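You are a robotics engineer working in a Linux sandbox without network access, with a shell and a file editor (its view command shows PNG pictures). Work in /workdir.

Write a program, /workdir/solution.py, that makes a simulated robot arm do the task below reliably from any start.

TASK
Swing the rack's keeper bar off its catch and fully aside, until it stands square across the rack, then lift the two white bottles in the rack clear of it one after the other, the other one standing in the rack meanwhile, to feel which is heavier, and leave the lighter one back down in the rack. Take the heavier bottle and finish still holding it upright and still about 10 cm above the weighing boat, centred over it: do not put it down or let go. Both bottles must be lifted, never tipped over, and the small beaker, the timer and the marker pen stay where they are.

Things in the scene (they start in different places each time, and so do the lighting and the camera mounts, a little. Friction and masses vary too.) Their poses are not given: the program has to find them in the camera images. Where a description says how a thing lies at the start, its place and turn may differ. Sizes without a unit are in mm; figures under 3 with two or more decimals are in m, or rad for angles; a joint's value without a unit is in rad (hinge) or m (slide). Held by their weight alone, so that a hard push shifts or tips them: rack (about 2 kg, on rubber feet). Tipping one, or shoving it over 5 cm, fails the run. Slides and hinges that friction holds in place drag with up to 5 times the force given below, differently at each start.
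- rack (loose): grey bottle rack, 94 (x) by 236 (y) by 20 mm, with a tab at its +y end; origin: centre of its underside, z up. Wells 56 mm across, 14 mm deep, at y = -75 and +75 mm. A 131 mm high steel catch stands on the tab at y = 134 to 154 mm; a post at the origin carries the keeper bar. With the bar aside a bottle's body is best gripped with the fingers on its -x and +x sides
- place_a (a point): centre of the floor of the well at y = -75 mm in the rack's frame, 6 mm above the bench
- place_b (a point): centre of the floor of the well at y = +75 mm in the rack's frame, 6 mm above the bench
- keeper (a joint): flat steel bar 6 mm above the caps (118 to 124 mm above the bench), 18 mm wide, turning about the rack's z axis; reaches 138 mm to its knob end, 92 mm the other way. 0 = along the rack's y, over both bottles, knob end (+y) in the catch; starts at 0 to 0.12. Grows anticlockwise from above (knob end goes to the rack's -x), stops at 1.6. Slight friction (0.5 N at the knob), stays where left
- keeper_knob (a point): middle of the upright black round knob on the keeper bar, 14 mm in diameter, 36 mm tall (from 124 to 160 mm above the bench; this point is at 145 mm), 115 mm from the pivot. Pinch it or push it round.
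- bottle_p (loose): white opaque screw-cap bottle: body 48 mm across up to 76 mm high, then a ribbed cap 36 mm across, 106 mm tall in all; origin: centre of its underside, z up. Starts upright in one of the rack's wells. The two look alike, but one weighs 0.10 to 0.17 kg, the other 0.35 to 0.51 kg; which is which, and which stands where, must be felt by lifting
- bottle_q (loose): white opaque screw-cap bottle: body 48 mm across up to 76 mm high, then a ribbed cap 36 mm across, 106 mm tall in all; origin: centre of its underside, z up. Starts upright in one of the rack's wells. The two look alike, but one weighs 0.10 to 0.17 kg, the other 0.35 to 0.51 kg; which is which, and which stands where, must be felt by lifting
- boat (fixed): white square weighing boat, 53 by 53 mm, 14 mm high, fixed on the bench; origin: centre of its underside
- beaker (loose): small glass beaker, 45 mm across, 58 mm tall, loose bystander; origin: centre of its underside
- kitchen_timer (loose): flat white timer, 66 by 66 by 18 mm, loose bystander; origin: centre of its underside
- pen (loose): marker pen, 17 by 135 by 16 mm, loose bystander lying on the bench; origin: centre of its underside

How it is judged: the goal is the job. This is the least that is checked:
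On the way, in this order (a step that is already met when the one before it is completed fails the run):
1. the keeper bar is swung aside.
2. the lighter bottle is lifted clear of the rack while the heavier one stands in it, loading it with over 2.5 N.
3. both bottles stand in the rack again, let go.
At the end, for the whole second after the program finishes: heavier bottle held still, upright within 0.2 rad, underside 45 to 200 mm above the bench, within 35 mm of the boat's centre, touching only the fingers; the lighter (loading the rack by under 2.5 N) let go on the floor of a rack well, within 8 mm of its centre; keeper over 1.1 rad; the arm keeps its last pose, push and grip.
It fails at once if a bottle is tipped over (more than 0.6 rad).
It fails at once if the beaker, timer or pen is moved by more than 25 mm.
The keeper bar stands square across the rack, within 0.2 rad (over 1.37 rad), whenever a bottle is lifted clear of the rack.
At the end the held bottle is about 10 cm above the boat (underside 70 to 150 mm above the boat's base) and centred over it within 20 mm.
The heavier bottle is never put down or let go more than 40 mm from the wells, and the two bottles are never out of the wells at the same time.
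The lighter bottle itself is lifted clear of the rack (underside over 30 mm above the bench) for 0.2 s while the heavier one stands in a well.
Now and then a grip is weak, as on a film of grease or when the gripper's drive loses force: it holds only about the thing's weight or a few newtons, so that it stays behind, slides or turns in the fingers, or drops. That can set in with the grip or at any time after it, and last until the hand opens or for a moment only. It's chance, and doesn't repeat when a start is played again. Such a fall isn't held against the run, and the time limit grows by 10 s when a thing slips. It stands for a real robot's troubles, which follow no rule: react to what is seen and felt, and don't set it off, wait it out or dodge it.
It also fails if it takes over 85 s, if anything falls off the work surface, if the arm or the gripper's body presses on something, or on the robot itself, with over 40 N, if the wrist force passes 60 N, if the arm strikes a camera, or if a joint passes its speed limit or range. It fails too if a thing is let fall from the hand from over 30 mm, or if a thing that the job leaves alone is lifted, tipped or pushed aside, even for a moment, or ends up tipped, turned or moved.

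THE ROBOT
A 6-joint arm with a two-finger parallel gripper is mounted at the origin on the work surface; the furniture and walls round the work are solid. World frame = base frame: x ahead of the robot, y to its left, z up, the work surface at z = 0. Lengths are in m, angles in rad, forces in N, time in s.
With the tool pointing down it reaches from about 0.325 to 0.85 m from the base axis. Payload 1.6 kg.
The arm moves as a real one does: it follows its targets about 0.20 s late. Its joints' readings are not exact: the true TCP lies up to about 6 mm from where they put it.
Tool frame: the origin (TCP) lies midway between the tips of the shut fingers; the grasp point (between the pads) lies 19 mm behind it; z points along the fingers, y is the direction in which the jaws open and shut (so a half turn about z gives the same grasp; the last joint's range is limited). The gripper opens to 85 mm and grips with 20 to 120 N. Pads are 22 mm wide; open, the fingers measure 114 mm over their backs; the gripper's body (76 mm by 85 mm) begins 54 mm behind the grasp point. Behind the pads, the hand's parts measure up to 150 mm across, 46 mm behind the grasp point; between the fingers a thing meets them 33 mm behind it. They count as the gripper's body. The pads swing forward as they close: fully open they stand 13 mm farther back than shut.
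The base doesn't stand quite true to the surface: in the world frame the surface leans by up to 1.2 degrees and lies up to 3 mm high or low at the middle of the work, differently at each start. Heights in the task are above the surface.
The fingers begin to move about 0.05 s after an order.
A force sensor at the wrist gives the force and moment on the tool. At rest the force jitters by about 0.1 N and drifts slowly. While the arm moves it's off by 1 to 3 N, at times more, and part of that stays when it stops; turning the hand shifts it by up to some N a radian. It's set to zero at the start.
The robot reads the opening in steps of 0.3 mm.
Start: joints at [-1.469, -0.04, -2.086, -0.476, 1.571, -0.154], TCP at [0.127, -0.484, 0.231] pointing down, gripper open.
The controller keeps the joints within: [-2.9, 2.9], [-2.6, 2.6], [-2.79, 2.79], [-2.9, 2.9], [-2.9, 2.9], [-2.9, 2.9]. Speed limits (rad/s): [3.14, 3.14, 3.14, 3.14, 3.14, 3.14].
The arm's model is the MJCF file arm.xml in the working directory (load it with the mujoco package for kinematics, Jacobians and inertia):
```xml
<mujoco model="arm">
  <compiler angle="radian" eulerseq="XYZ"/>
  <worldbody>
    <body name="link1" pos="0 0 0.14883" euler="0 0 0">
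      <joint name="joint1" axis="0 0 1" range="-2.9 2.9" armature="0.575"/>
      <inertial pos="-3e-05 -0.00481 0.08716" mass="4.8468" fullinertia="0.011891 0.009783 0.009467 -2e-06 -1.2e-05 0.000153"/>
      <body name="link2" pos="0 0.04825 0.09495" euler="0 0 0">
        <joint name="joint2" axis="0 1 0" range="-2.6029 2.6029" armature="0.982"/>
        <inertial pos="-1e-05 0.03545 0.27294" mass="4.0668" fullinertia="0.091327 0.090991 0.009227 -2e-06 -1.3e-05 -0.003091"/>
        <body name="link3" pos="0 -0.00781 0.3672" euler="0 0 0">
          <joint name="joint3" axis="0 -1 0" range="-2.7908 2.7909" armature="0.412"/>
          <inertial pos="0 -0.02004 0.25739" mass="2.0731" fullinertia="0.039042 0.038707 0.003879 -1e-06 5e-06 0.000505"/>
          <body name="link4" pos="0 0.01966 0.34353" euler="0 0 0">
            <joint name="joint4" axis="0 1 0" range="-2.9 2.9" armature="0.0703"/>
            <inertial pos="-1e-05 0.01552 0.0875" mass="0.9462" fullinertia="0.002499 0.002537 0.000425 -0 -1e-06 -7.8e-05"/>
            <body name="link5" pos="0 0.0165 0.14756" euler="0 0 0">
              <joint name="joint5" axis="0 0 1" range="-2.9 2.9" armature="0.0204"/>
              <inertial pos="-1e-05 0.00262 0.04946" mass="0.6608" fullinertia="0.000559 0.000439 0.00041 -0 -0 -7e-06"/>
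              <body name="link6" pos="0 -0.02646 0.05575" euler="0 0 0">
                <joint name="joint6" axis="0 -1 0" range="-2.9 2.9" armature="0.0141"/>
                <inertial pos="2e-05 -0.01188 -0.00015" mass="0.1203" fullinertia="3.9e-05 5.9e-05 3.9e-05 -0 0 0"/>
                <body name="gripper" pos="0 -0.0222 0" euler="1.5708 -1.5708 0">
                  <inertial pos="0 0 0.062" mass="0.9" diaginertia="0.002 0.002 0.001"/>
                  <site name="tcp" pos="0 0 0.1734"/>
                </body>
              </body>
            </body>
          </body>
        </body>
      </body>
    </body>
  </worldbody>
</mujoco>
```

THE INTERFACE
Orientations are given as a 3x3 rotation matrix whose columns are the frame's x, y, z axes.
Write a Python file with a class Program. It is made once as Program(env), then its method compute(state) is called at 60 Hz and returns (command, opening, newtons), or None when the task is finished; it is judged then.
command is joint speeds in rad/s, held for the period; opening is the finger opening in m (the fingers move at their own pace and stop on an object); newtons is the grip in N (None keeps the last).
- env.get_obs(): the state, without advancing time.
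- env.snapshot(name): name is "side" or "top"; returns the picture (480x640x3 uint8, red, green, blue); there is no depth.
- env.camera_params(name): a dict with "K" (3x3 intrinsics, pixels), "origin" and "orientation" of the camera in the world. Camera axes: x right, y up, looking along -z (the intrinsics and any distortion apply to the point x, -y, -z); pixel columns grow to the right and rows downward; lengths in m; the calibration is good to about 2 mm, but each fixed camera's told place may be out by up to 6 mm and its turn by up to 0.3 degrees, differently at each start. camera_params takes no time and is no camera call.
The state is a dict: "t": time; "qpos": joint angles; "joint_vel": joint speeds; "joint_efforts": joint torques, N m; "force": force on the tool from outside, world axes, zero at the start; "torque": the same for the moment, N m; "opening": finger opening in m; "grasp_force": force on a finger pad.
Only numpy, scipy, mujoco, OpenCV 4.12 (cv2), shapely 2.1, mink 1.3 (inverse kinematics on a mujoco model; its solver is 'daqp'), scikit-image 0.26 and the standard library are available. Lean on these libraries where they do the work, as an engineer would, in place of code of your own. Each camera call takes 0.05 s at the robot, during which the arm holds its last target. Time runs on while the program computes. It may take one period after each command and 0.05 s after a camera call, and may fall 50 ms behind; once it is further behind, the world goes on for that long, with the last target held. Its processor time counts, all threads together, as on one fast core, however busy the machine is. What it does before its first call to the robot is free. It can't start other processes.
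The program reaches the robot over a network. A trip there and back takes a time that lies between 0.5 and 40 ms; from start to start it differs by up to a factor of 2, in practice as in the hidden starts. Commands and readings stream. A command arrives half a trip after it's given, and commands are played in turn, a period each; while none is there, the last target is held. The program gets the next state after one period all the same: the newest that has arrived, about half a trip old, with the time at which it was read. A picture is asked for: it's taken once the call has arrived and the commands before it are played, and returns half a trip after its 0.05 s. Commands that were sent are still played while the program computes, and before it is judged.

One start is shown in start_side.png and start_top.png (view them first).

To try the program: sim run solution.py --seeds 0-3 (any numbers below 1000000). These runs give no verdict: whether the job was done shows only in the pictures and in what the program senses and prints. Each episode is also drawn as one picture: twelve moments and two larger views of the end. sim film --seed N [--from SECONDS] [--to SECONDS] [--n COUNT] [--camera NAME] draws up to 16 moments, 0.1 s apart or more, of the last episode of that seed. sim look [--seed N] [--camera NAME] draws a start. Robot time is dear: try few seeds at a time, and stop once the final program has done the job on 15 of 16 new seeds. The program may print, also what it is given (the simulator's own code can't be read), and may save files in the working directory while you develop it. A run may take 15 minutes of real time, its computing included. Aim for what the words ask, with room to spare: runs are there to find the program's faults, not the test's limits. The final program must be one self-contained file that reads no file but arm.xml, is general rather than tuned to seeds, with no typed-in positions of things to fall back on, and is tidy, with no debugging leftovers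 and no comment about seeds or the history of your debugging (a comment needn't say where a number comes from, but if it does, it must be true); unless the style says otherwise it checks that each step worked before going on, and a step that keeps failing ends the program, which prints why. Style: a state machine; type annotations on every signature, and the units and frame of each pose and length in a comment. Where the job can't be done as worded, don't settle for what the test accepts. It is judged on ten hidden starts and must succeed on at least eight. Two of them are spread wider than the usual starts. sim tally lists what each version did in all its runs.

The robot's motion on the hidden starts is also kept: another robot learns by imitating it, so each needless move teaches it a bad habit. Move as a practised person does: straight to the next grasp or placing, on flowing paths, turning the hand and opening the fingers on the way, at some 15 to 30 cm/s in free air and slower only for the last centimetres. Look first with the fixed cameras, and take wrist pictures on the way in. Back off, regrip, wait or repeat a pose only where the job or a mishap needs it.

View /workdir/start_side.png

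View /workdir/start_top.png

```bash
cd /workdir; ls -la; cat arm.xml; sim --help; nproc; python -V
```

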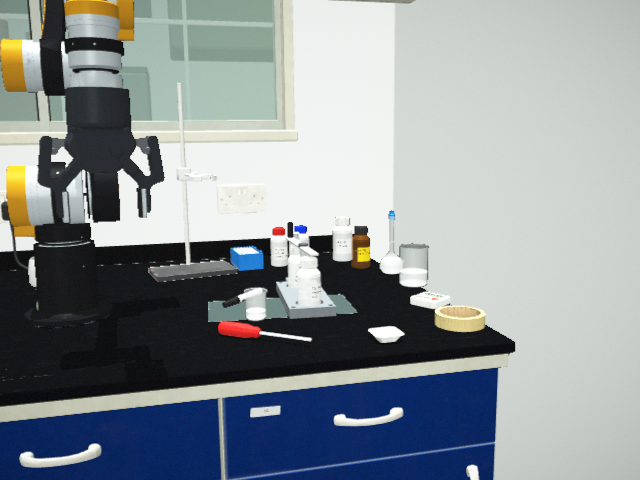

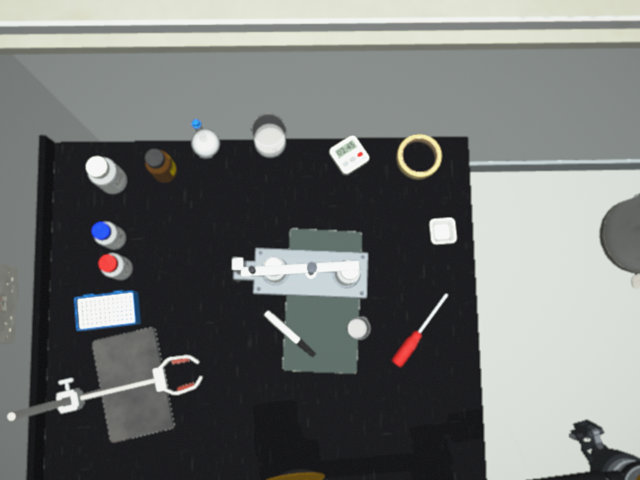

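```text
total 736
drwxr-xr-x  3 agent agent   4096 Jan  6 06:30 .
drwxr-xr-x 23 root  root    4096 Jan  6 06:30 ..
-rw-r--r--  1 agent agent   2099 Jan  1  1970 arm.xml
drwxr-xr-x  2 agent agent   4096 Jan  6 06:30 pics
-rw-r--r--  1 agent agent 392677 Jan  1  1970 start_side.png
-rw-r--r--  1 agent agent 340256 Jan  1  1970 start_top.png
<mujoco model="arm">
  <compiler angle="radian" eulerseq="XYZ"/>
  <worldbody>
    <body name="link1" pos="0 0 0.14883" euler="0 0 0">
      <joint name="joint1" axis="0 0 1" range="-2.9 2.9" armature="0.575"/>
      <inertial pos="-3e-05 -0.00481 0.08716" mass="4.8468" fullinertia="0.011891 0.009783 0.009467 -2e-06 -1.2e-05 0.000153"/>
      <body name="link2" pos="0 0.04825 0.09495" euler="0 0 0">
        <joint name="joint2" axis="0 1 0" range="-2.6029 2.6029" armature="0.982"/>
        <inertial pos="-1e-05 0.03545 0.27294" mass="4.0668" fullinertia="0.091327 0.090991 0.009227 -2e-06 -1.3e-05 -0.003091"/>
        <body name="link3" pos="0 -0.00781 0.3672" euler="0 0 0">
          <joint name="joint3" axis="0 -1 0" range="-2.7908 2.7909" armature="0.412"/>
          <inertial pos="0 -0.02004 0.25739" mass="2.0731" fullinertia="0.039042 0.038707 0.003879 -1e-06 5e-06 0.000505"/>
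          <body name="link4" pos="0 0.01966 0.34353" euler="0 0 0">
            <joint name="joint4" axis="0 1 0" range="-2.9 2.9" armature="0.0703"/>
            <inertial pos="-1e-05 0.01552 0.0875" mass="0.9462" fullinertia="0.002499 0.002537 0.000425 -0 -1e-06 -7.8e-05"/>
            <body name="link5" pos="0 0.0165 0.14756" euler="0 0 0">
              <joint name="joint5" axis="0 0 1" range="-2.9 2.9" armature="0.0204"/>
              <inertial pos="-1e-05 0.00262 0.04946" mass="0.6608" fullinertia="0.000559 0.000439 0.00041 -0 -0 -7e-06"/>
              <body name="link6" pos="0 -0.02646 0.05575" euler="0 0 0">
                <joint name="joint6" axis="0 -1 0" range="-2.9 2.9" armature="0.0141"/>
                <inertial pos="2e-05 -0.01188 -0.00015" mass="0.1203" fullinertia="3.9e-05 5.9e-05 3.9e-05 -0 0 0"/>
                <body name="gripper" pos="0 -0.0222 0" euler="1.5708 -1.5708 0">
                  <inertial pos="0 0 0.062" mass="0.9" diaginertia="0.002 0.002 0.001"/>
                  <site name="tcp" pos="0 0 0.1734"/>
                </body>
              </body>
            </body>
          </body>
        </body>
      </body>
    </body>
  </worldbody>
</mujoco>usage: sim [-h] {run,look,film,tally} ...

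positional arguments:
  {run,look,film,tally}

options:
  -h, --help            show this help message and exit
4
Python 3.13.15
```

```bash
cd /workdir; sim run --help; sim look --help; sim film --help; sim tally --help; ls pics; for s in 1 2 3; do sim look --seed $s; done; ls pics
```

```text
usage: sim run [-h] [--seeds SEEDS] [--film] program

positional arguments:
  program

options:
  -h, --help     show this help message and exit
  --seeds SEEDS
  --film
usage: sim look [-h] [--seed SEED] [--camera CAMERA]

options:
  -h, --help       show this help message and exit
  --seed SEED
  --camera CAMERA
usage: sim film [-h] [--seed SEED] [--from START] [--to STOP] [--n N]
                [--camera CAMERA]

options:
  -h, --help       show this help message and exit
  --seed SEED
  --from START
  --to STOP
  --n N
  --camera CAMERA
usage: sim tally [-h] [program]

positional arguments:
  program

options:
  -h, --help  show this help message and exit
picture: /workdir/pics/look_1.png
picture: /workdir/pics/look_2.png
picture: /workdir/pics/look_3.png
look_1.png
look_2.png
look_3.png
```

View /workdir/pics/look_1.png

View /workdir/pics/look_2.png

View /workdir/pics/look_3.png

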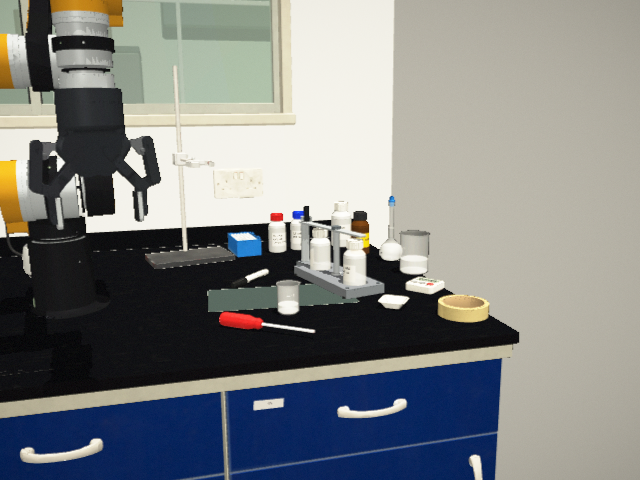

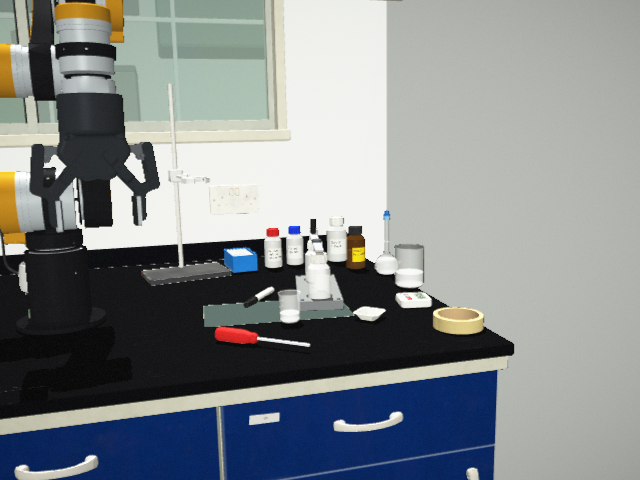

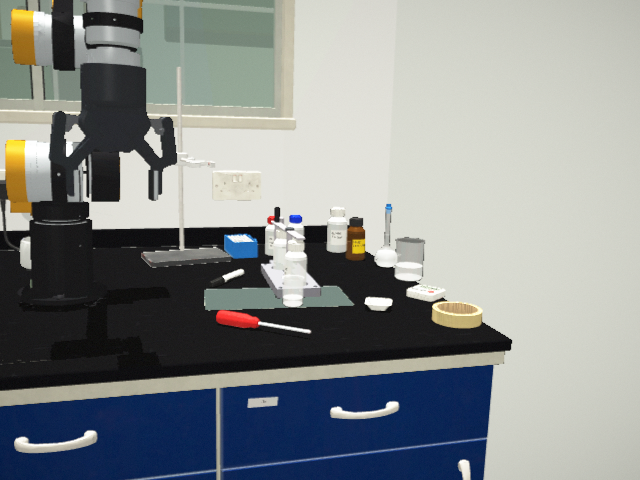

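```bash
cd /workdir; mkdir -p data dev; cat > dev/grab.py <<'E'
import numpy as np, pickle, time, glob
class Program:
    def __init__(s, env):
        d={}
        for n in ('top','side'):
            d[n]=env.snapshot(n); d[n+'_p']=env.camera_params(n)
        d['top2']=env.snapshot('top')
        d['obs']=env.get_obs()
        k=len(glob.glob('/workdir/data/g*.pkl'))
        pickle.dump(d,open('/workdir/data/g%03d.pkl'%k,'wb'))
        print(k,d['top_p'],d['side_p'],d['obs'])
    def compute(s,st): return None
E
time sim run dev/grab.py --seeds 0; ls data pics; for s in 1 2 3 4 5 6 7 8 9 10 11 12; do sim look --seed $s --camera top; done; ls pics
```

```text
seed 0: ran (1.46 s)
  peaks (forces smoothed over 0.04 s; joint_speed as a share of its limit): {'wrist_N': 0.01, 'joint_speed': 0.0}
  printed:
    0 {'K': array([[674.32101715,   0.        , 315.13415405],
           [  0.        , 674.32101715, 241.84669419],
           [  0.        ,   0.        ,   1.        ]]), 'origin': array([ 0.36665263, -0.01549149,  1.41592287]), 'orientation': array([[ 0.00264198,  0.99179305, -0.12782634],
           [-0.99995503,  0.00145598, -0.00937071],
           [-0.00910769,  0.12784535,  0.9917523 ]])} {'K': array([[613.12143544,   0.        , 318.77244397],
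           [  0.        , 613.12143544, 245.33607681],
           [  0.        ,   0.        ,   1.        ]]), 'origin': array([ 0.17890052, -1.27642643,  0.33376877]), 'orientation': array([[ 0.96335628,  0.06969727, -0.25901153],
           [-0.2669209 ,  0.15399846, -0.9513347 ],
           [-0.02641806,  0.98560984,  0.16695905]])} {'t': 0.1583, 'qpos': array([-1.46761635, -0.0397461 , -2.08869305, -0.4734381 ,  1.57123767,
           -0.15378177]), 'joint_vel': array([ 0.00157071, -0.00106869, -0.00060466, -0.00016641, -0.00025136,
            0.00051071]), 'joint_efforts': array([-4.92100555e-02, -1.96186204e+01,  1.66626784e+01, -4.29294977e+00,
            5.04762972e-03, -9.31189372e-03]), 'force': array([-0.09638976,  0.06763881, -0.12509616]), 'torque': array([-0.0010119 ,  0.00324174, -0.00016901]), 'grasp_force': 0.0, 'opening': 0.085273}
1 run
data:
g000.pkl

pics:
look_1.png
look_2.png
look_3.png
picture: /workdir/pics/look_4.png
picture: /workdir/pics/look_5.png
picture: /workdir/pics/look_6.png
picture: /workdir/pics/look_7.png
picture: /workdir/pics/look_8.png
picture: /workdir/pics/look_9.png
picture: /workdir/pics/look_10.png
picture: /workdir/pics/look_11.png
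picture: /workdir/pics/look_12.png
picture: /workdir/pics/look_13.png
picture: /workdir/pics/look_14.png
picture: /workdir/pics/look_15.png
look_1.png
look_10.png
look_11.png
look_12.png
look_13.png
look_14.png
look_15.png
look_2.png
look_3.png
look_4.png
look_5.png
look_6.png
look_7.png
look_8.png
look_9.png

real	0m8.514s
user	0m0.044s
sys	0m0.008s
```

```bash
cd /workdir; python -c "
import cv2,numpy as np
ims=[cv2.imread(f'pics/look_{i}.png') for i in range(4,16)]
print(ims[0].shape)
cv2.imwrite('dev/m.png',np.vstack([np.hstack(ims[i:i+3]) for i in range(0,12,3)]))
im=cv2.imread('start_top.png');cv2.imwrite('dev/z.png',cv2.resize(im[190:350,210:470],None,fx=5,fy=5,interpolation=cv2.INTER_CUBIC))
im=cv2.imread('pics/look_1.png');cv2.imwrite('dev/z2.png',cv2.resize(im[180:340,240:460],None,fx=5,fy=5,interpolation=cv2.INTER_CUBIC))
"
```

View /workdir/dev/m.png

View /workdir/dev/z.png

View /workdir/dev/z2.png

```text
(480, 640, 3)
```

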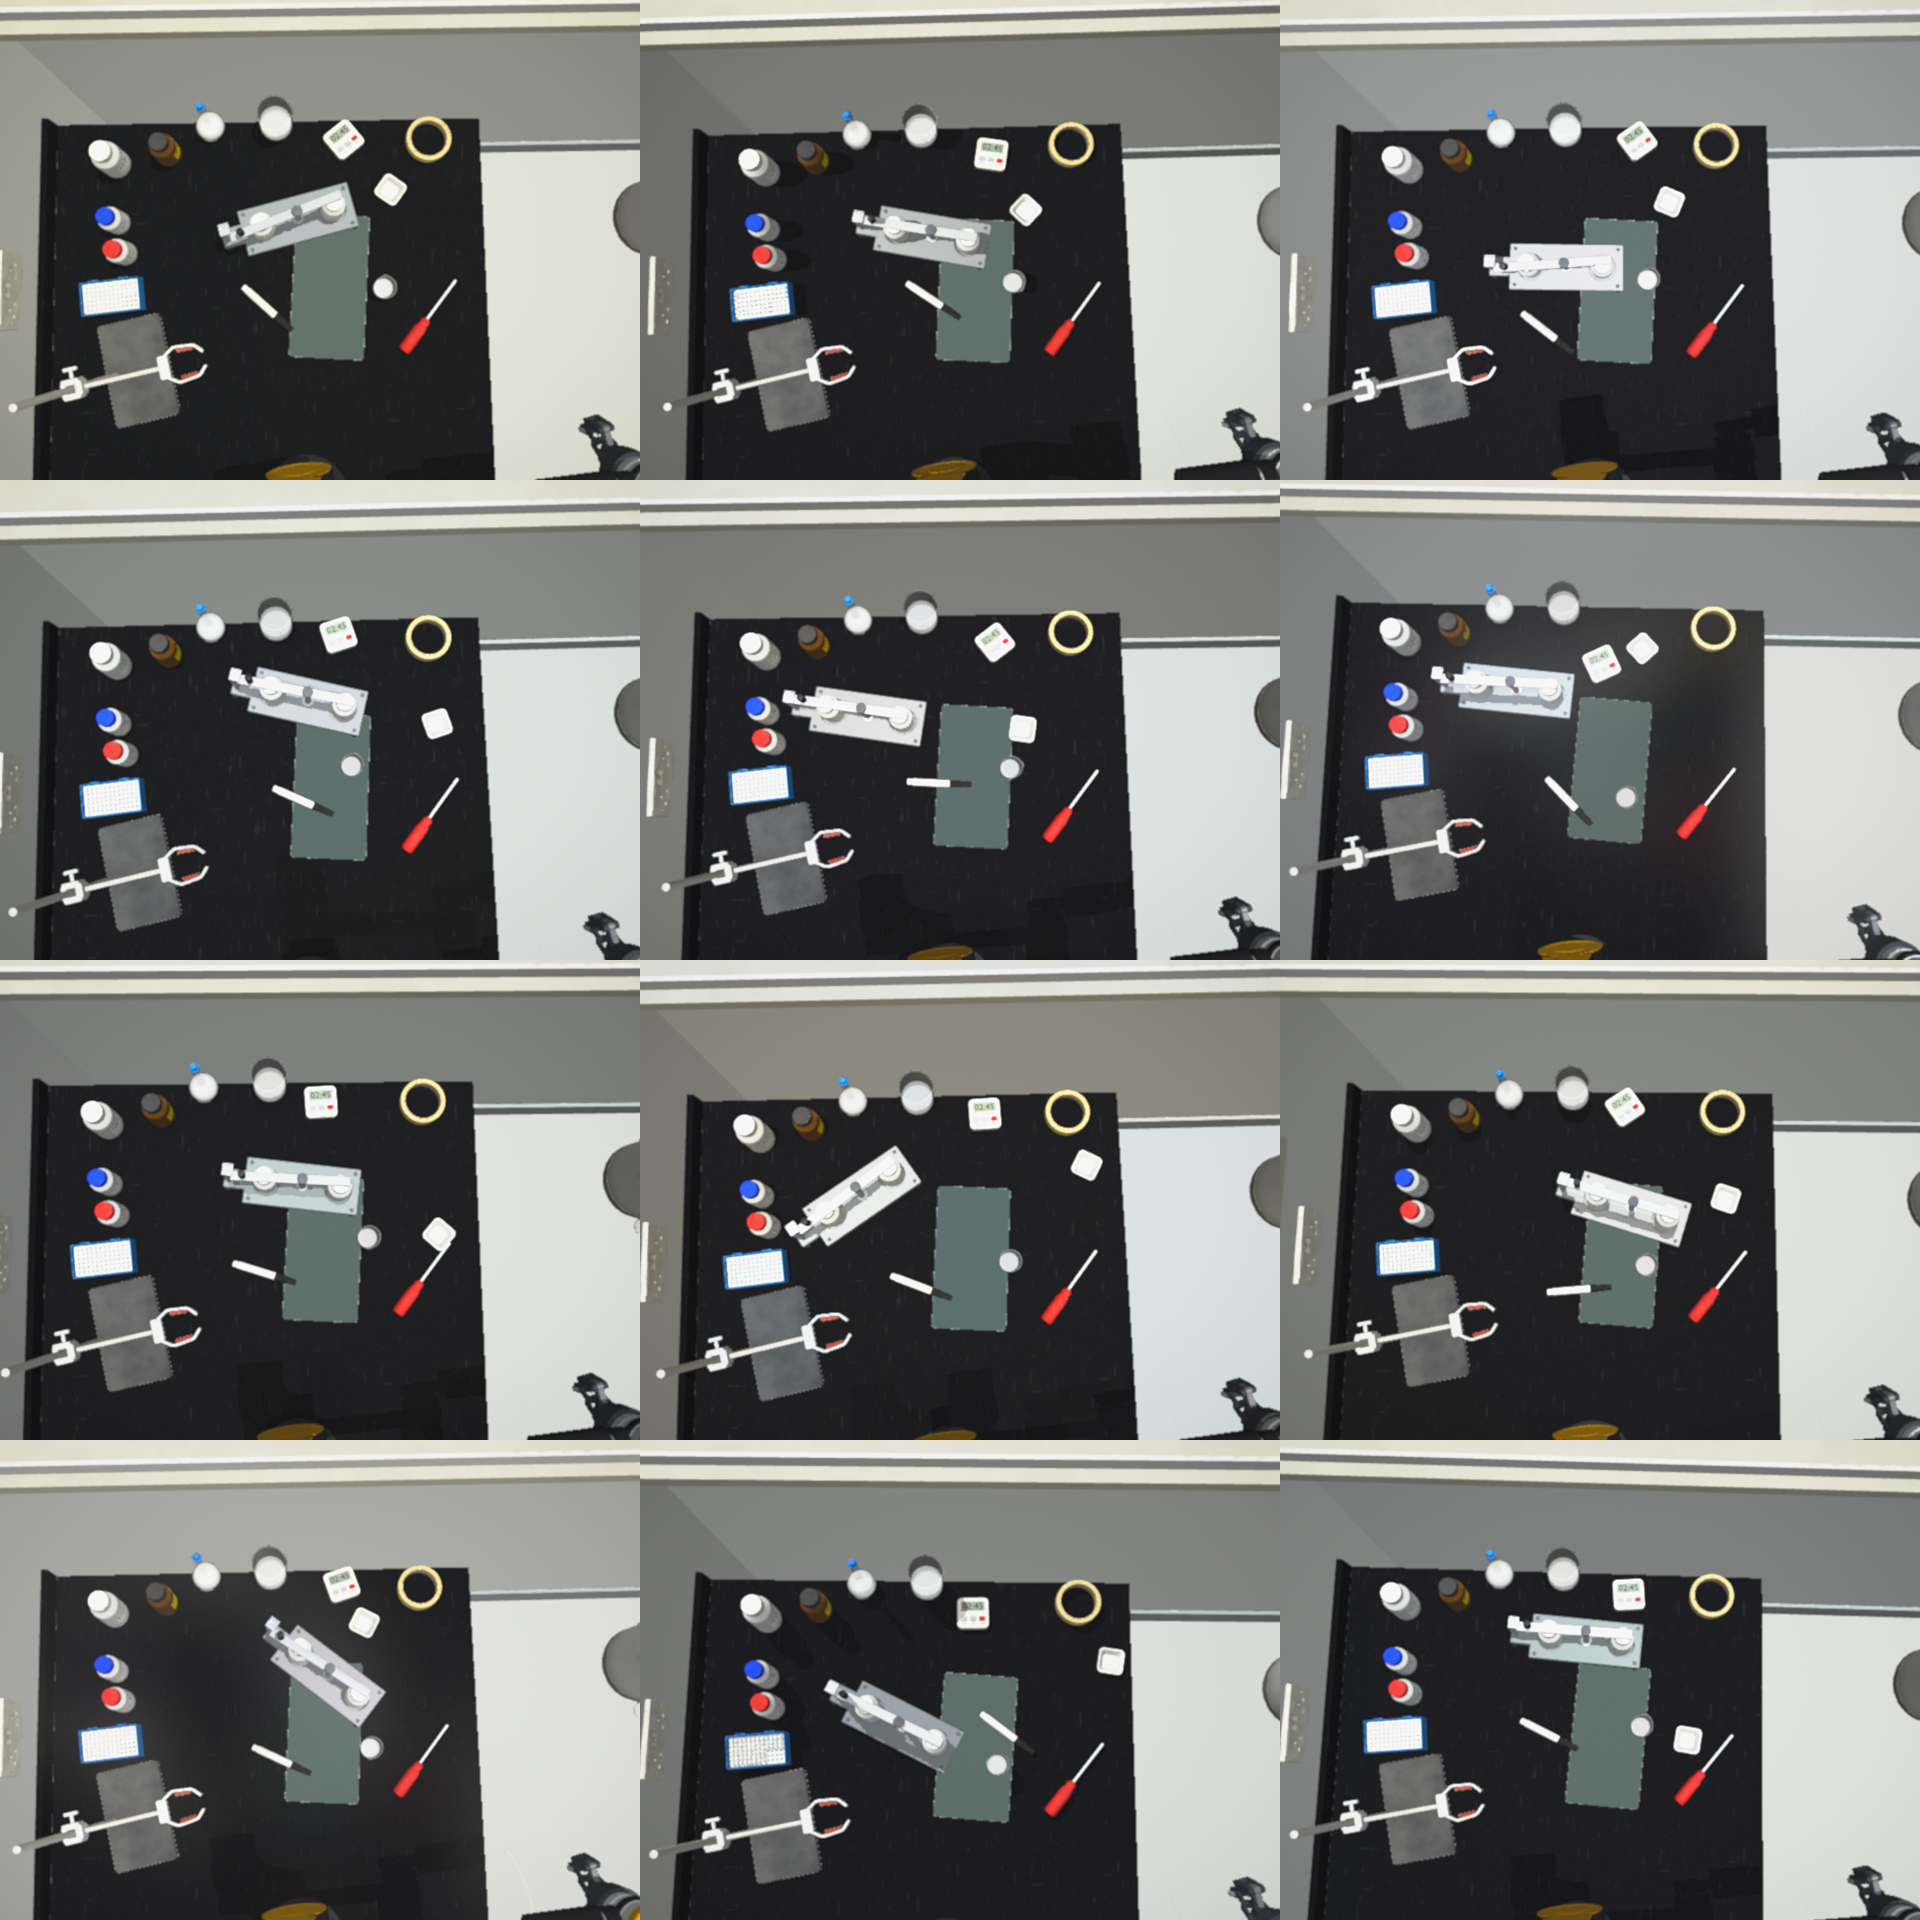

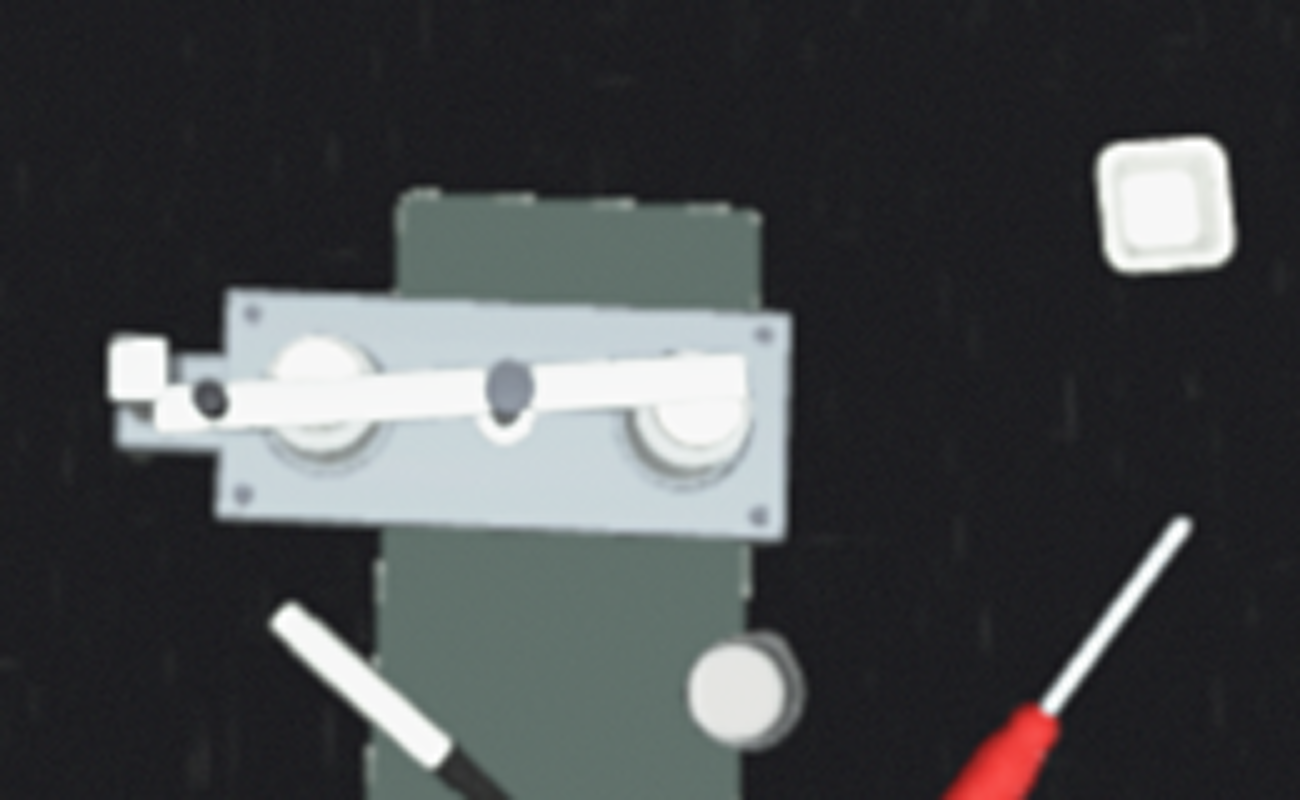

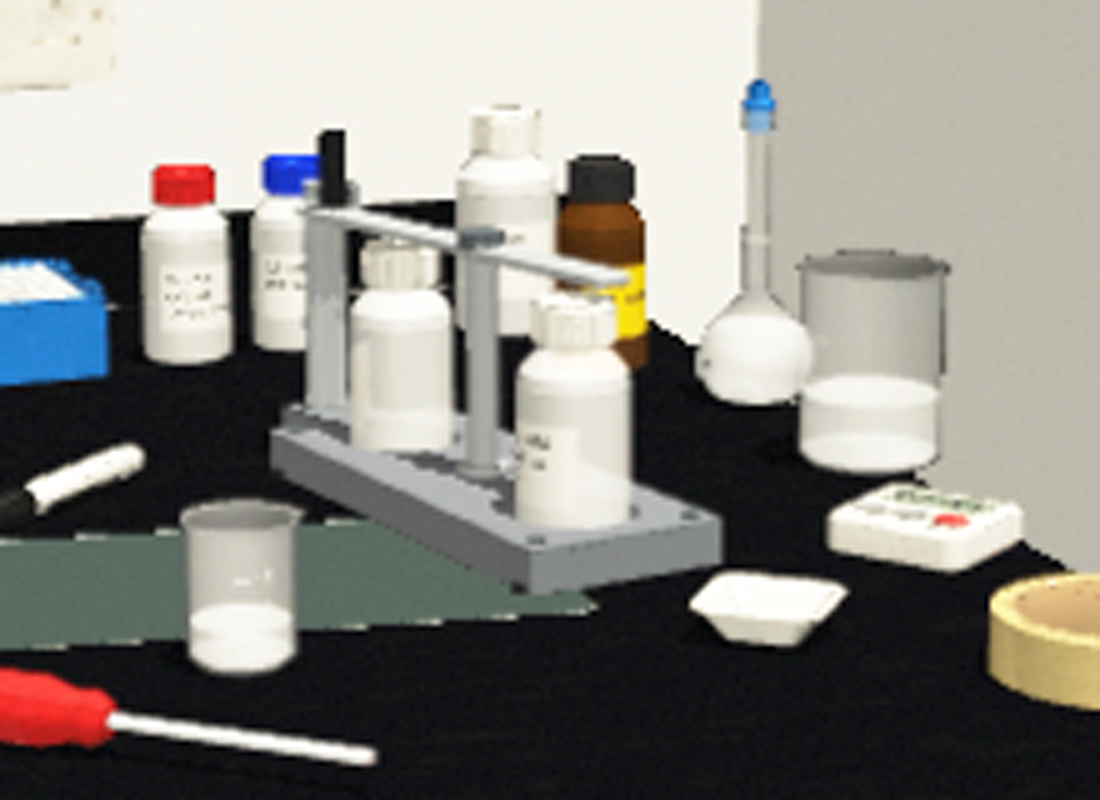

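```bash
cd /workdir; mkdir -p data/look; for s in $(seq 1 12); do cp pics/look_$((s+3)).png data/look/top_$s.png; done
for s in $(seq 13 60); do p=$(sim look --seed $s --camera top | sed 's/picture: //'); mv $p data/look/top_$s.png; done
cat > dev/per.py <<'E'
import numpy as np, cv2, pickle, time
from scipy.ndimage import map_coordinates
from scipy.optimize import least_squares
class Cam:
    def __init__(s,p):
        s.K=np.array(p['K']); s.o=np.array(p['origin']); s.R=np.array(p['orientation'])@np.diag([1,-1,-1])
    def project(s,P):
        c=(np.asarray(P)-s.o)@s.R@s.K.T
        return c[...,:2]/c[...,2:]
    def ray(s,uv): return s.R@np.linalg.solve(s.K,[uv[0],uv[1],1])
    def at_height(s,uv,z):
        r=s.ray(uv); return s.o+r*(z-s.o[2])/r[2]
E
python - <<'E'
import cv2,numpy as np
ims=[cv2.imread(f'/workdir/data/look/top_{i}.png')[90:400,120:500] for i in range(13,61)]
cv2.imwrite('/workdir/dev/m.png',cv2.resize(np.vstack([np.hstack(ims[i:i+8]) for i in range(0,48,8)]),None,fx=.66,fy=.66,interpolation=cv2.INTER_AREA))
E
```

View /workdir/dev/m.png

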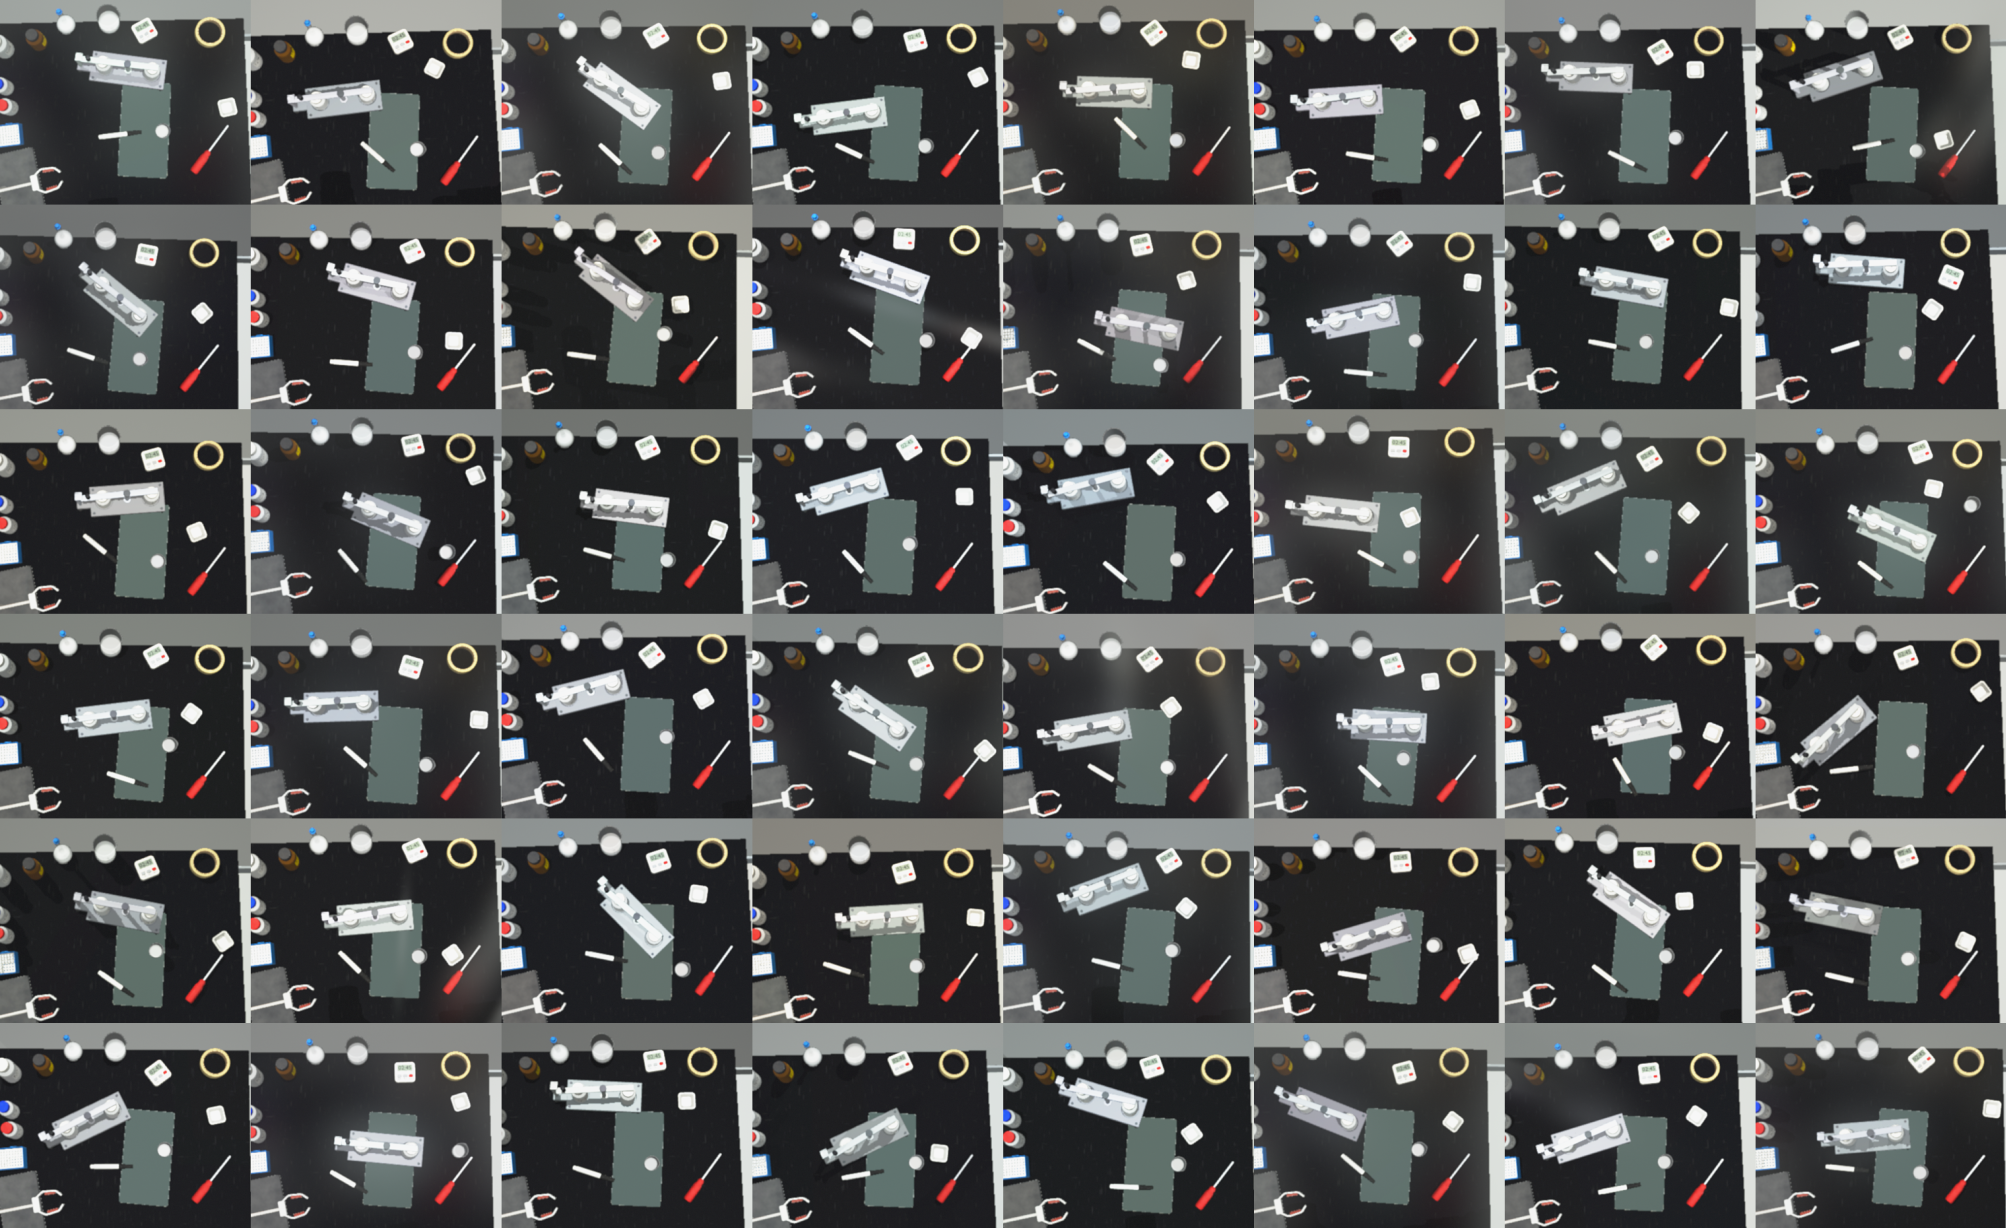

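```bash
cd /workdir; cat > dev/per.py <<'E'
import numpy as np, cv2, pickle, time
from scipy.ndimage import map_coordinates
from scipy.optimize import least_squares
cv2.setNumThreads(1)
class Cam:
    def __init__(s,p):
        s.K=np.array(p['K']); s.o=np.array(p['origin']); s.R=np.array(p['orientation'])@np.diag([1,-1,-1])
    def project(s,P):
        c=(np.asarray(P)-s.o)@s.R@s.K.T
        return c[...,:2]/c[...,2:]
    def ray(s,uv): return s.R@np.linalg.solve(s.K,[uv[0],uv[1],1])
    def at_height(s,uv,z):
        r=s.ray(uv); return s.o+r*(z-s.o[2])/r[2]
    def plan(s,img,z,lo,hi,cell):
        # rows = y, cols = x
        H=s.K@s.R.T@np.column_stack([[cell,0,0],[0,cell,0],np.array([lo[0],lo[1],z])-s.o])
        n=np.round((np.array(hi)-lo)/cell).astype(int)
        return cv2.warpPerspective(img,H,tuple(n),flags=cv2.INTER_LINEAR|cv2.WARP_INVERSE_MAP,borderMode=cv2.BORDER_REPLICATE)
def rz(a): return np.array([[np.cos(a),-np.sin(a),0],[np.sin(a),np.cos(a),0],[0,0,1]])
def outline(corners,z,step=0.006,skip=0.005,closed=True):
    P=[];N=[]
    c=np.array(corners,float)
    for a,b in zip(c,np.roll(c,-1,0) if closed else c[1:]):
        L=np.linalg.norm(b-a); d=(b-a)/L
        for t in np.linspace(skip,L-skip,max(2,int(L/step))):
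            P.append([*(a+d*t),z]); N.append([d[1],-d[0],0])
    return np.array(P),np.array(N)
def rect(x0,x1,y0,y1): return [(x0,y0),(x1,y0),(x1,y1),(x0,y1)]
RP,RN=outline(rect(-.047,.047,-.118,.118),.020)
keep=~((RP[:,1]>.117)&(abs(RP[:,0])<.024)); RP,RN=RP[keep],RN[keep]
LO=np.array([.25,-.5]);HI=np.array([.9,.5]);CELL=.004
def grad(img,soft):
    f=img.astype(np.float32)
    gx=cv2.Sobel(f,cv2.CV_32F,1,0,scale=1/8);gy=cv2.Sobel(f,cv2.CV_32F,0,1,scale=1/8)
    m=np.hypot(gx,gy)+soft
    return gx/m,gy/m
def coarse(cam,img):
    g=cv2.GaussianBlur(img,(0,0),1.0)
    g=np.minimum(g[...,0],g[...,2])
    gx,gy=grad(cam.plan(g,.02,LO,HI,CELL),3.)
    gx=cv2.GaussianBlur(gx,(0,0),.7);gy=cv2.GaussianBlur(gy,(0,0),.7)
    best=[]
    h=34
    for a in np.arange(-np.pi/2,np.pi/2,.05):
        R=rz(a);p=np.round((RP@R.T)[:,:2]/CELL).astype(int)+h;n=RN@R.T
        kx=np.zeros((2*h+1,)*2,np.float32);ky=kx.copy()
        kx[p[:,1],p[:,0]]=-n[:,0];ky[p[:,1],p[:,0]]=-n[:,1]
        s=(cv2.filter2D(gx,-1,kx,borderType=cv2.BORDER_CONSTANT)+cv2.filter2D(gy,-1,ky,borderType=cv2.BORDER_CONSTANT))/len(p)
        _,v,_,l=cv2.minMaxLoc(s)
        best.append((v,*(LO+np.array(l)*CELL),a))
    return sorted(best)[::-1]
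if __name__=='__main__':
    d=pickle.load(open('data/g000.pkl','rb'));cam=Cam(d['top_p'])
    out=[]
    for i in range(1,61):
        img=cv2.imread(f'data/look/top_{i}.png')[...,::-1].copy()
        t=time.process_time();b=coarse(cam,img);t=time.process_time()-t
        o=[x for x in b if np.hypot(x[1]-b[0][1],x[2]-b[0][2])>.04]
        print(i,np.round(b[0],3),np.round(o[0],3) if o else None,round(t,2))
E
python dev/per.py
```

```text
1 [0.877 0.598 0.036 0.279] [ 0.478  0.622 -0.4    1.529] 1.64
2 [ 0.861  0.558  0.048 -0.171] [ 0.454  0.606 -0.404  1.529] 1.6
3 [ 0.897  0.494  0.06  -0.021] [ 0.478  0.418 -0.012 -1.571] 1.9
4 [ 0.896  0.59   0.012 -0.221] [ 0.451  0.582 -0.4    1.529] 1.64
5 [ 0.903  0.558  0.18  -0.171] [ 0.461  0.586 -0.4    1.529] 1.68
6 [ 0.901  0.614  0.164 -0.121] [ 0.488  0.59  -0.404  1.529] 1.81
7 [ 0.877  0.582  0.028 -0.121] [ 0.465  0.614 -0.384  1.529] 1.56
8 [0.919 0.562 0.192 0.629] [ 0.452  0.586 -0.396  1.529] 1.55
9 [ 0.894  0.534 -0.076 -0.321] [ 0.504  0.578 -0.424  1.529] 1.54
10 [ 0.9    0.562 -0.028 -0.671] [ 0.451  0.602 -0.38   1.529] 1.53
11 [ 0.817  0.454  0.108 -0.471] [ 0.513  0.558 -0.416  1.529] 1.49
12 [ 0.891  0.634  0.02  -0.071] [ 0.503  0.574 -0.396  1.529] 1.56
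13 [ 0.862  0.642  0.    -0.121] [ 0.474  0.622 -0.42   1.529] 1.55
14 [0.837 0.554 0.112 0.129] [ 0.443  0.578 -0.412  1.529] 1.7
15 [ 0.902  0.562  0.024 -0.621] [ 0.481  0.59  -0.42   1.529] 1.6
16 [0.91  0.498 0.1   0.129] [ 0.49   0.594 -0.412  1.529] 1.77
17 [ 0.844  0.574  0.056 -0.021] [ 0.609  0.566 -0.012 -0.121] 1.52
18 [0.902 0.542 0.116 0.079] [ 0.582  0.542 -0.016 -0.071] 1.41
19 [ 0.89   0.622  0.12  -0.021] [ 0.475  0.59  -0.4    1.529] 1.43
20 [0.854 0.626 0.128 0.329] [ 0.452  0.606 -0.392  1.529] 1.44
21 [ 0.872  0.554  0.024 -0.671] [ 0.503  0.562 -0.392  1.529] 1.47
22 [ 0.92   0.606  0.008 -0.271] [ 0.49   0.57  -0.408  1.529] 1.47
23 [ 0.853  0.602  0.044 -0.671] [ 0.5    0.582 -0.384  1.529] 1.45
24 [ 0.874  0.634 -0.028 -0.371] [ 0.491  0.606 -0.424  1.529] 1.45
25 [ 0.835  0.474 -0.04  -0.221] [ 0.488  0.586 -0.392  1.529] 1.45
26 [0.876 0.51  0.068 0.179] [0.554 0.522 0.    0.079] 1.44
27 [ 0.911  0.606  0.012 -0.171] [ 0.493  0.59  -0.388  1.529] 1.45
28 [ 0.891  0.654  0.056 -0.071] [ 0.466  0.594 -0.388  1.529] 1.45
29 [0.906 0.582 0.004 0.079] [ 0.489  0.574 -0.412  1.529] 1.49
30 [ 0.84   0.514 -0.036 -0.371] [ 0.525  0.55  -0.012 -0.071] 1.41
31 [ 0.881  0.55  -0.004 -0.121] [ 0.477  0.582 -0.392  1.529] 1.41
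32 [0.923 0.606 0.1   0.279] [ 0.482  0.586 -0.396  1.529] 1.44
33 [0.912 0.614 0.112 0.179] [ 0.481  0.574 -0.424  1.529] 1.4
34 [ 0.891  0.534  0.128 -0.121] [ 0.451  0.482 -0.072  1.529] 1.4
35 [0.878 0.618 0.148 0.379] [ 0.486  0.586 -0.404  1.529] 1.41
36 [ 0.886  0.47  -0.04  -0.421] [ 0.467  0.57  -0.424  1.529] 1.45
37 [0.906 0.534 0.044 0.129] [ 0.498  0.53  -0.012 -0.071] 1.49
38 [0.881 0.57  0.12  0.029] [ 0.479  0.57  -0.424  1.529] 1.47
39 [0.908 0.618 0.124 0.229] [ 0.478  0.61  -0.42   1.529] 1.53
40 [ 0.881  0.534  0.012 -0.621] [ 0.497  0.566 -0.432  1.529] 1.49
41 [0.892 0.498 0.12  0.179] [ 0.501  0.49   0.16  -0.021] 1.45
42 [ 0.852  0.51  -0.02  -0.071] [ 0.493  0.55  -0.404  1.529] 1.42
43 [ 0.901  0.514 -0.028  0.179] [ 0.458  0.61  -0.408  1.529] 1.44
44 [0.875 0.498 0.14  0.729] [ 0.491  0.598 -0.42   1.529] 1.43
45 [ 0.812  0.57   0.012 -0.171] [ 0.468  0.578 -0.4    1.529] 1.63
46 [0.879 0.55  0.012 0.079] [ 0.458  0.602 -0.424  1.529] 1.52
47 [ 0.877  0.538 -0.024 -0.821] [ 0.443  0.61  -0.424  1.529] 1.44
48 [ 0.845  0.542 -0.02   0.079] [ 0.451  0.582 -0.404  1.529] 1.5
49 [0.884 0.642 0.072 0.329] [ 0.498  0.566 -0.42   1.529] 1.44
50 [0.831 0.49  0.032 0.279] [ 0.532  0.582 -0.412  1.529] 1.44
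51 [ 0.888  0.594  0.004 -0.621] [ 0.504  0.59  -0.388  1.529] 1.46
52 [ 0.834  0.566  0.128 -0.221] [ 0.554  0.542  0.    -0.071] 1.51
53 [0.885 0.558 0.116 0.429] [ 0.496  0.586 -0.432  1.529] 1.49
54 [ 0.884  0.466 -0.02  -0.071] [ 0.47   0.578 -0.396  1.529] 1.49
55 [ 0.893  0.634  0.084 -0.021] [ 0.455  0.586 -0.388  1.529] 1.54
56 [0.817 0.502 0.036 0.429] [ 0.452  0.338  0.012 -0.071] 1.45
57 [ 0.913  0.614  0.076 -0.321] [ 0.485  0.562 -0.428  1.529] 1.43
58 [ 0.873  0.578  0.176 -0.371] [ 0.484  0.598 -0.38   1.529] 1.43
59 [0.884 0.498 0.132 0.329] [0.491 0.518 0.012 0.079] 1.44
60 [0.865 0.506 0.036 0.079] [ 0.483  0.594 -0.428  1.529] 1.44
```

```bash
cd /workdir; cat > dev/exp1.py <<'E'
import numpy as np, pickle, mujoco, mink, sys, time, glob
exec(open('/workdir/dev/per.py').read().split("if __name__")[0])
DT=1/60
def down(yaw): # tool y along (cos yaw, sin yaw)
    y=np.array([np.cos(yaw),np.sin(yaw),0]);z=np.array([0,0,-1.]);return np.column_stack([np.cross(y,z),y,z])
class Program:
    def __init__(s, env):
        s.env=env
        s.m=mujoco.MjModel.from_xml_path('arm.xml');s.cfg=mink.Configuration(s.m);s.task=mink.FrameTask('tcp','site',1.,1.)
        s.d={'pics':[],'log':[]}
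        s.pic('start')
        for n in('top','side'): s.d[n+'_p']=env.camera_params(n)
        s.cam=Cam(s.d['top_p']); s.rack=coarse(s.cam,s.d['pics'][0]['top'])[0][1:]
        s.q=env.get_obs()['qpos'].copy(); s.cfg.update(s.q)
        T=s.cfg.get_transform_frame_to_world('tcp','site');R=T.rotation().as_matrix()
        s.p=np.r_[T.translation(),np.arctan2(R[1,1],R[0,1])];print(s.p,R,s.rack)
        s.op=.085;s.g=s.run()
    def pic(s,tag):
        s.d['pics'].append(dict(tag=tag,top=s.env.snapshot('top'),side=s.env.snapshot('side'),obs=s.env.get_obs()))
    def go(s,p):
        s.p=p
        s.task.set_target(mink.SE3.from_rotation_and_translation(mink.SO3.from_matrix(down(p[3])),p[:3]))
        for _ in range(2): s.cfg.integrate_inplace(mink.solve_ik(s.cfg,[s.task],1.,'daqp',1e-9),1.)
        v=(s.cfg.q-s.q)/DT;s.q=s.cfg.q.copy();return v
    def move(s,p,T):
        p0=s.p.copy()
        for u in np.linspace(0,1,int(T*60)+1)[1:]: yield s.go(p0+(p-p0)*(10*u**3-15*u**4+6*u**5))
    def wait(s,T):
        for _ in range(int(T*60)): yield np.zeros(6)
    def run(s):
        x,y,a=s.rack
        yaw=a+np.pi*np.round((s.p[3]+1.5-a)/np.pi)
        P=lambda u,v,z,t=0:np.r_[np.array([x,y,0])+rz(a)@[u,v,z],yaw+t]
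        s.op=.045
        yield from s.move(P(-.007,.115,.2),3.2); yield from s.wait(.6); s.pic('above')
        p=s.p.copy()
        for k in range(12): yield s.go(p+[0,0,-.001*(k+1),0])
        yield from s.wait(.7)
        yield from s.move(P(-.007,.115,.143),.8); yield from s.wait(.5); s.pic('knob')
        s.op=.022; yield from s.wait(.5); s.pic('caged')
        for u in np.linspace(0,1,130)[1:]:
            t=.06+1.42*(10*u**3-15*u**4+6*u**5); yield s.go(P(-.115*np.sin(t),.115*np.cos(t),.143,t-.06))
        yield from s.wait(.6); s.pic('swung')
        s.op=.045
        yield from s.wait(.3)
        yield from s.move(s.p+[0,0,.04,0],.6); s.op=.085
        yield from s.move(P(0,.075,.18),1.4)
        yield from s.move(P(0,.075,.125),.7);yield from s.wait(.5); s.pic('overb')
        yield from s.move(P(0,.075,.07),1.);yield from s.wait(.5); s.pic('atb')
        s.op=0; yield from s.wait(1.2); s.pic('gripb')
        yield from s.move(P(0,.075,.115),.8);yield from s.wait(1.); s.pic('liftb')
        yield from s.move(P(0,.075,.07),1.);yield from s.wait(.5)
        s.op=.085; yield from s.wait(.7); s.pic('end')
    def compute(s,st):
        v=next(s.g,None)
        s.d['log'].append(dict(st,cmd=s.q.copy(),p=s.p.copy(),op=s.op))
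        if v is None:
            pickle.dump(s.d,open('/workdir/data/e%03d.pkl'%len(glob.glob('/workdir/data/e*.pkl')),'wb'));return None
        return v,s.op,40
E
time sim run dev/exp1.py --seeds 0
```

```text
seed 0: ran (22.92 s, 1.11 s of it while the program computed)
  peaks (forces smoothed over 0.04 s; joint_speed as a share of its limit): {'wrist_N': 21.86, 'joint_speed': 0.63}
  printed:
    [ 0.12702595 -0.48216517  0.2296221  -2.88468177] [[ 2.54096683e-01 -9.67178823e-01  3.61359565e-06]
     [-9.67168145e-01 -2.54093860e-01  4.69995345e-03]
     [-4.54477725e-03 -1.19773754e-03 -9.99988955e-01]] (np.float64(0.5940000000000001), np.float64(0.12), np.float64(0.179203673205105))
seed 0 drawn, picture: /workdir/pics/film_2_0.png
1 run

real	0m47.272s
user	0m0.027s
sys	0m0.018s
```

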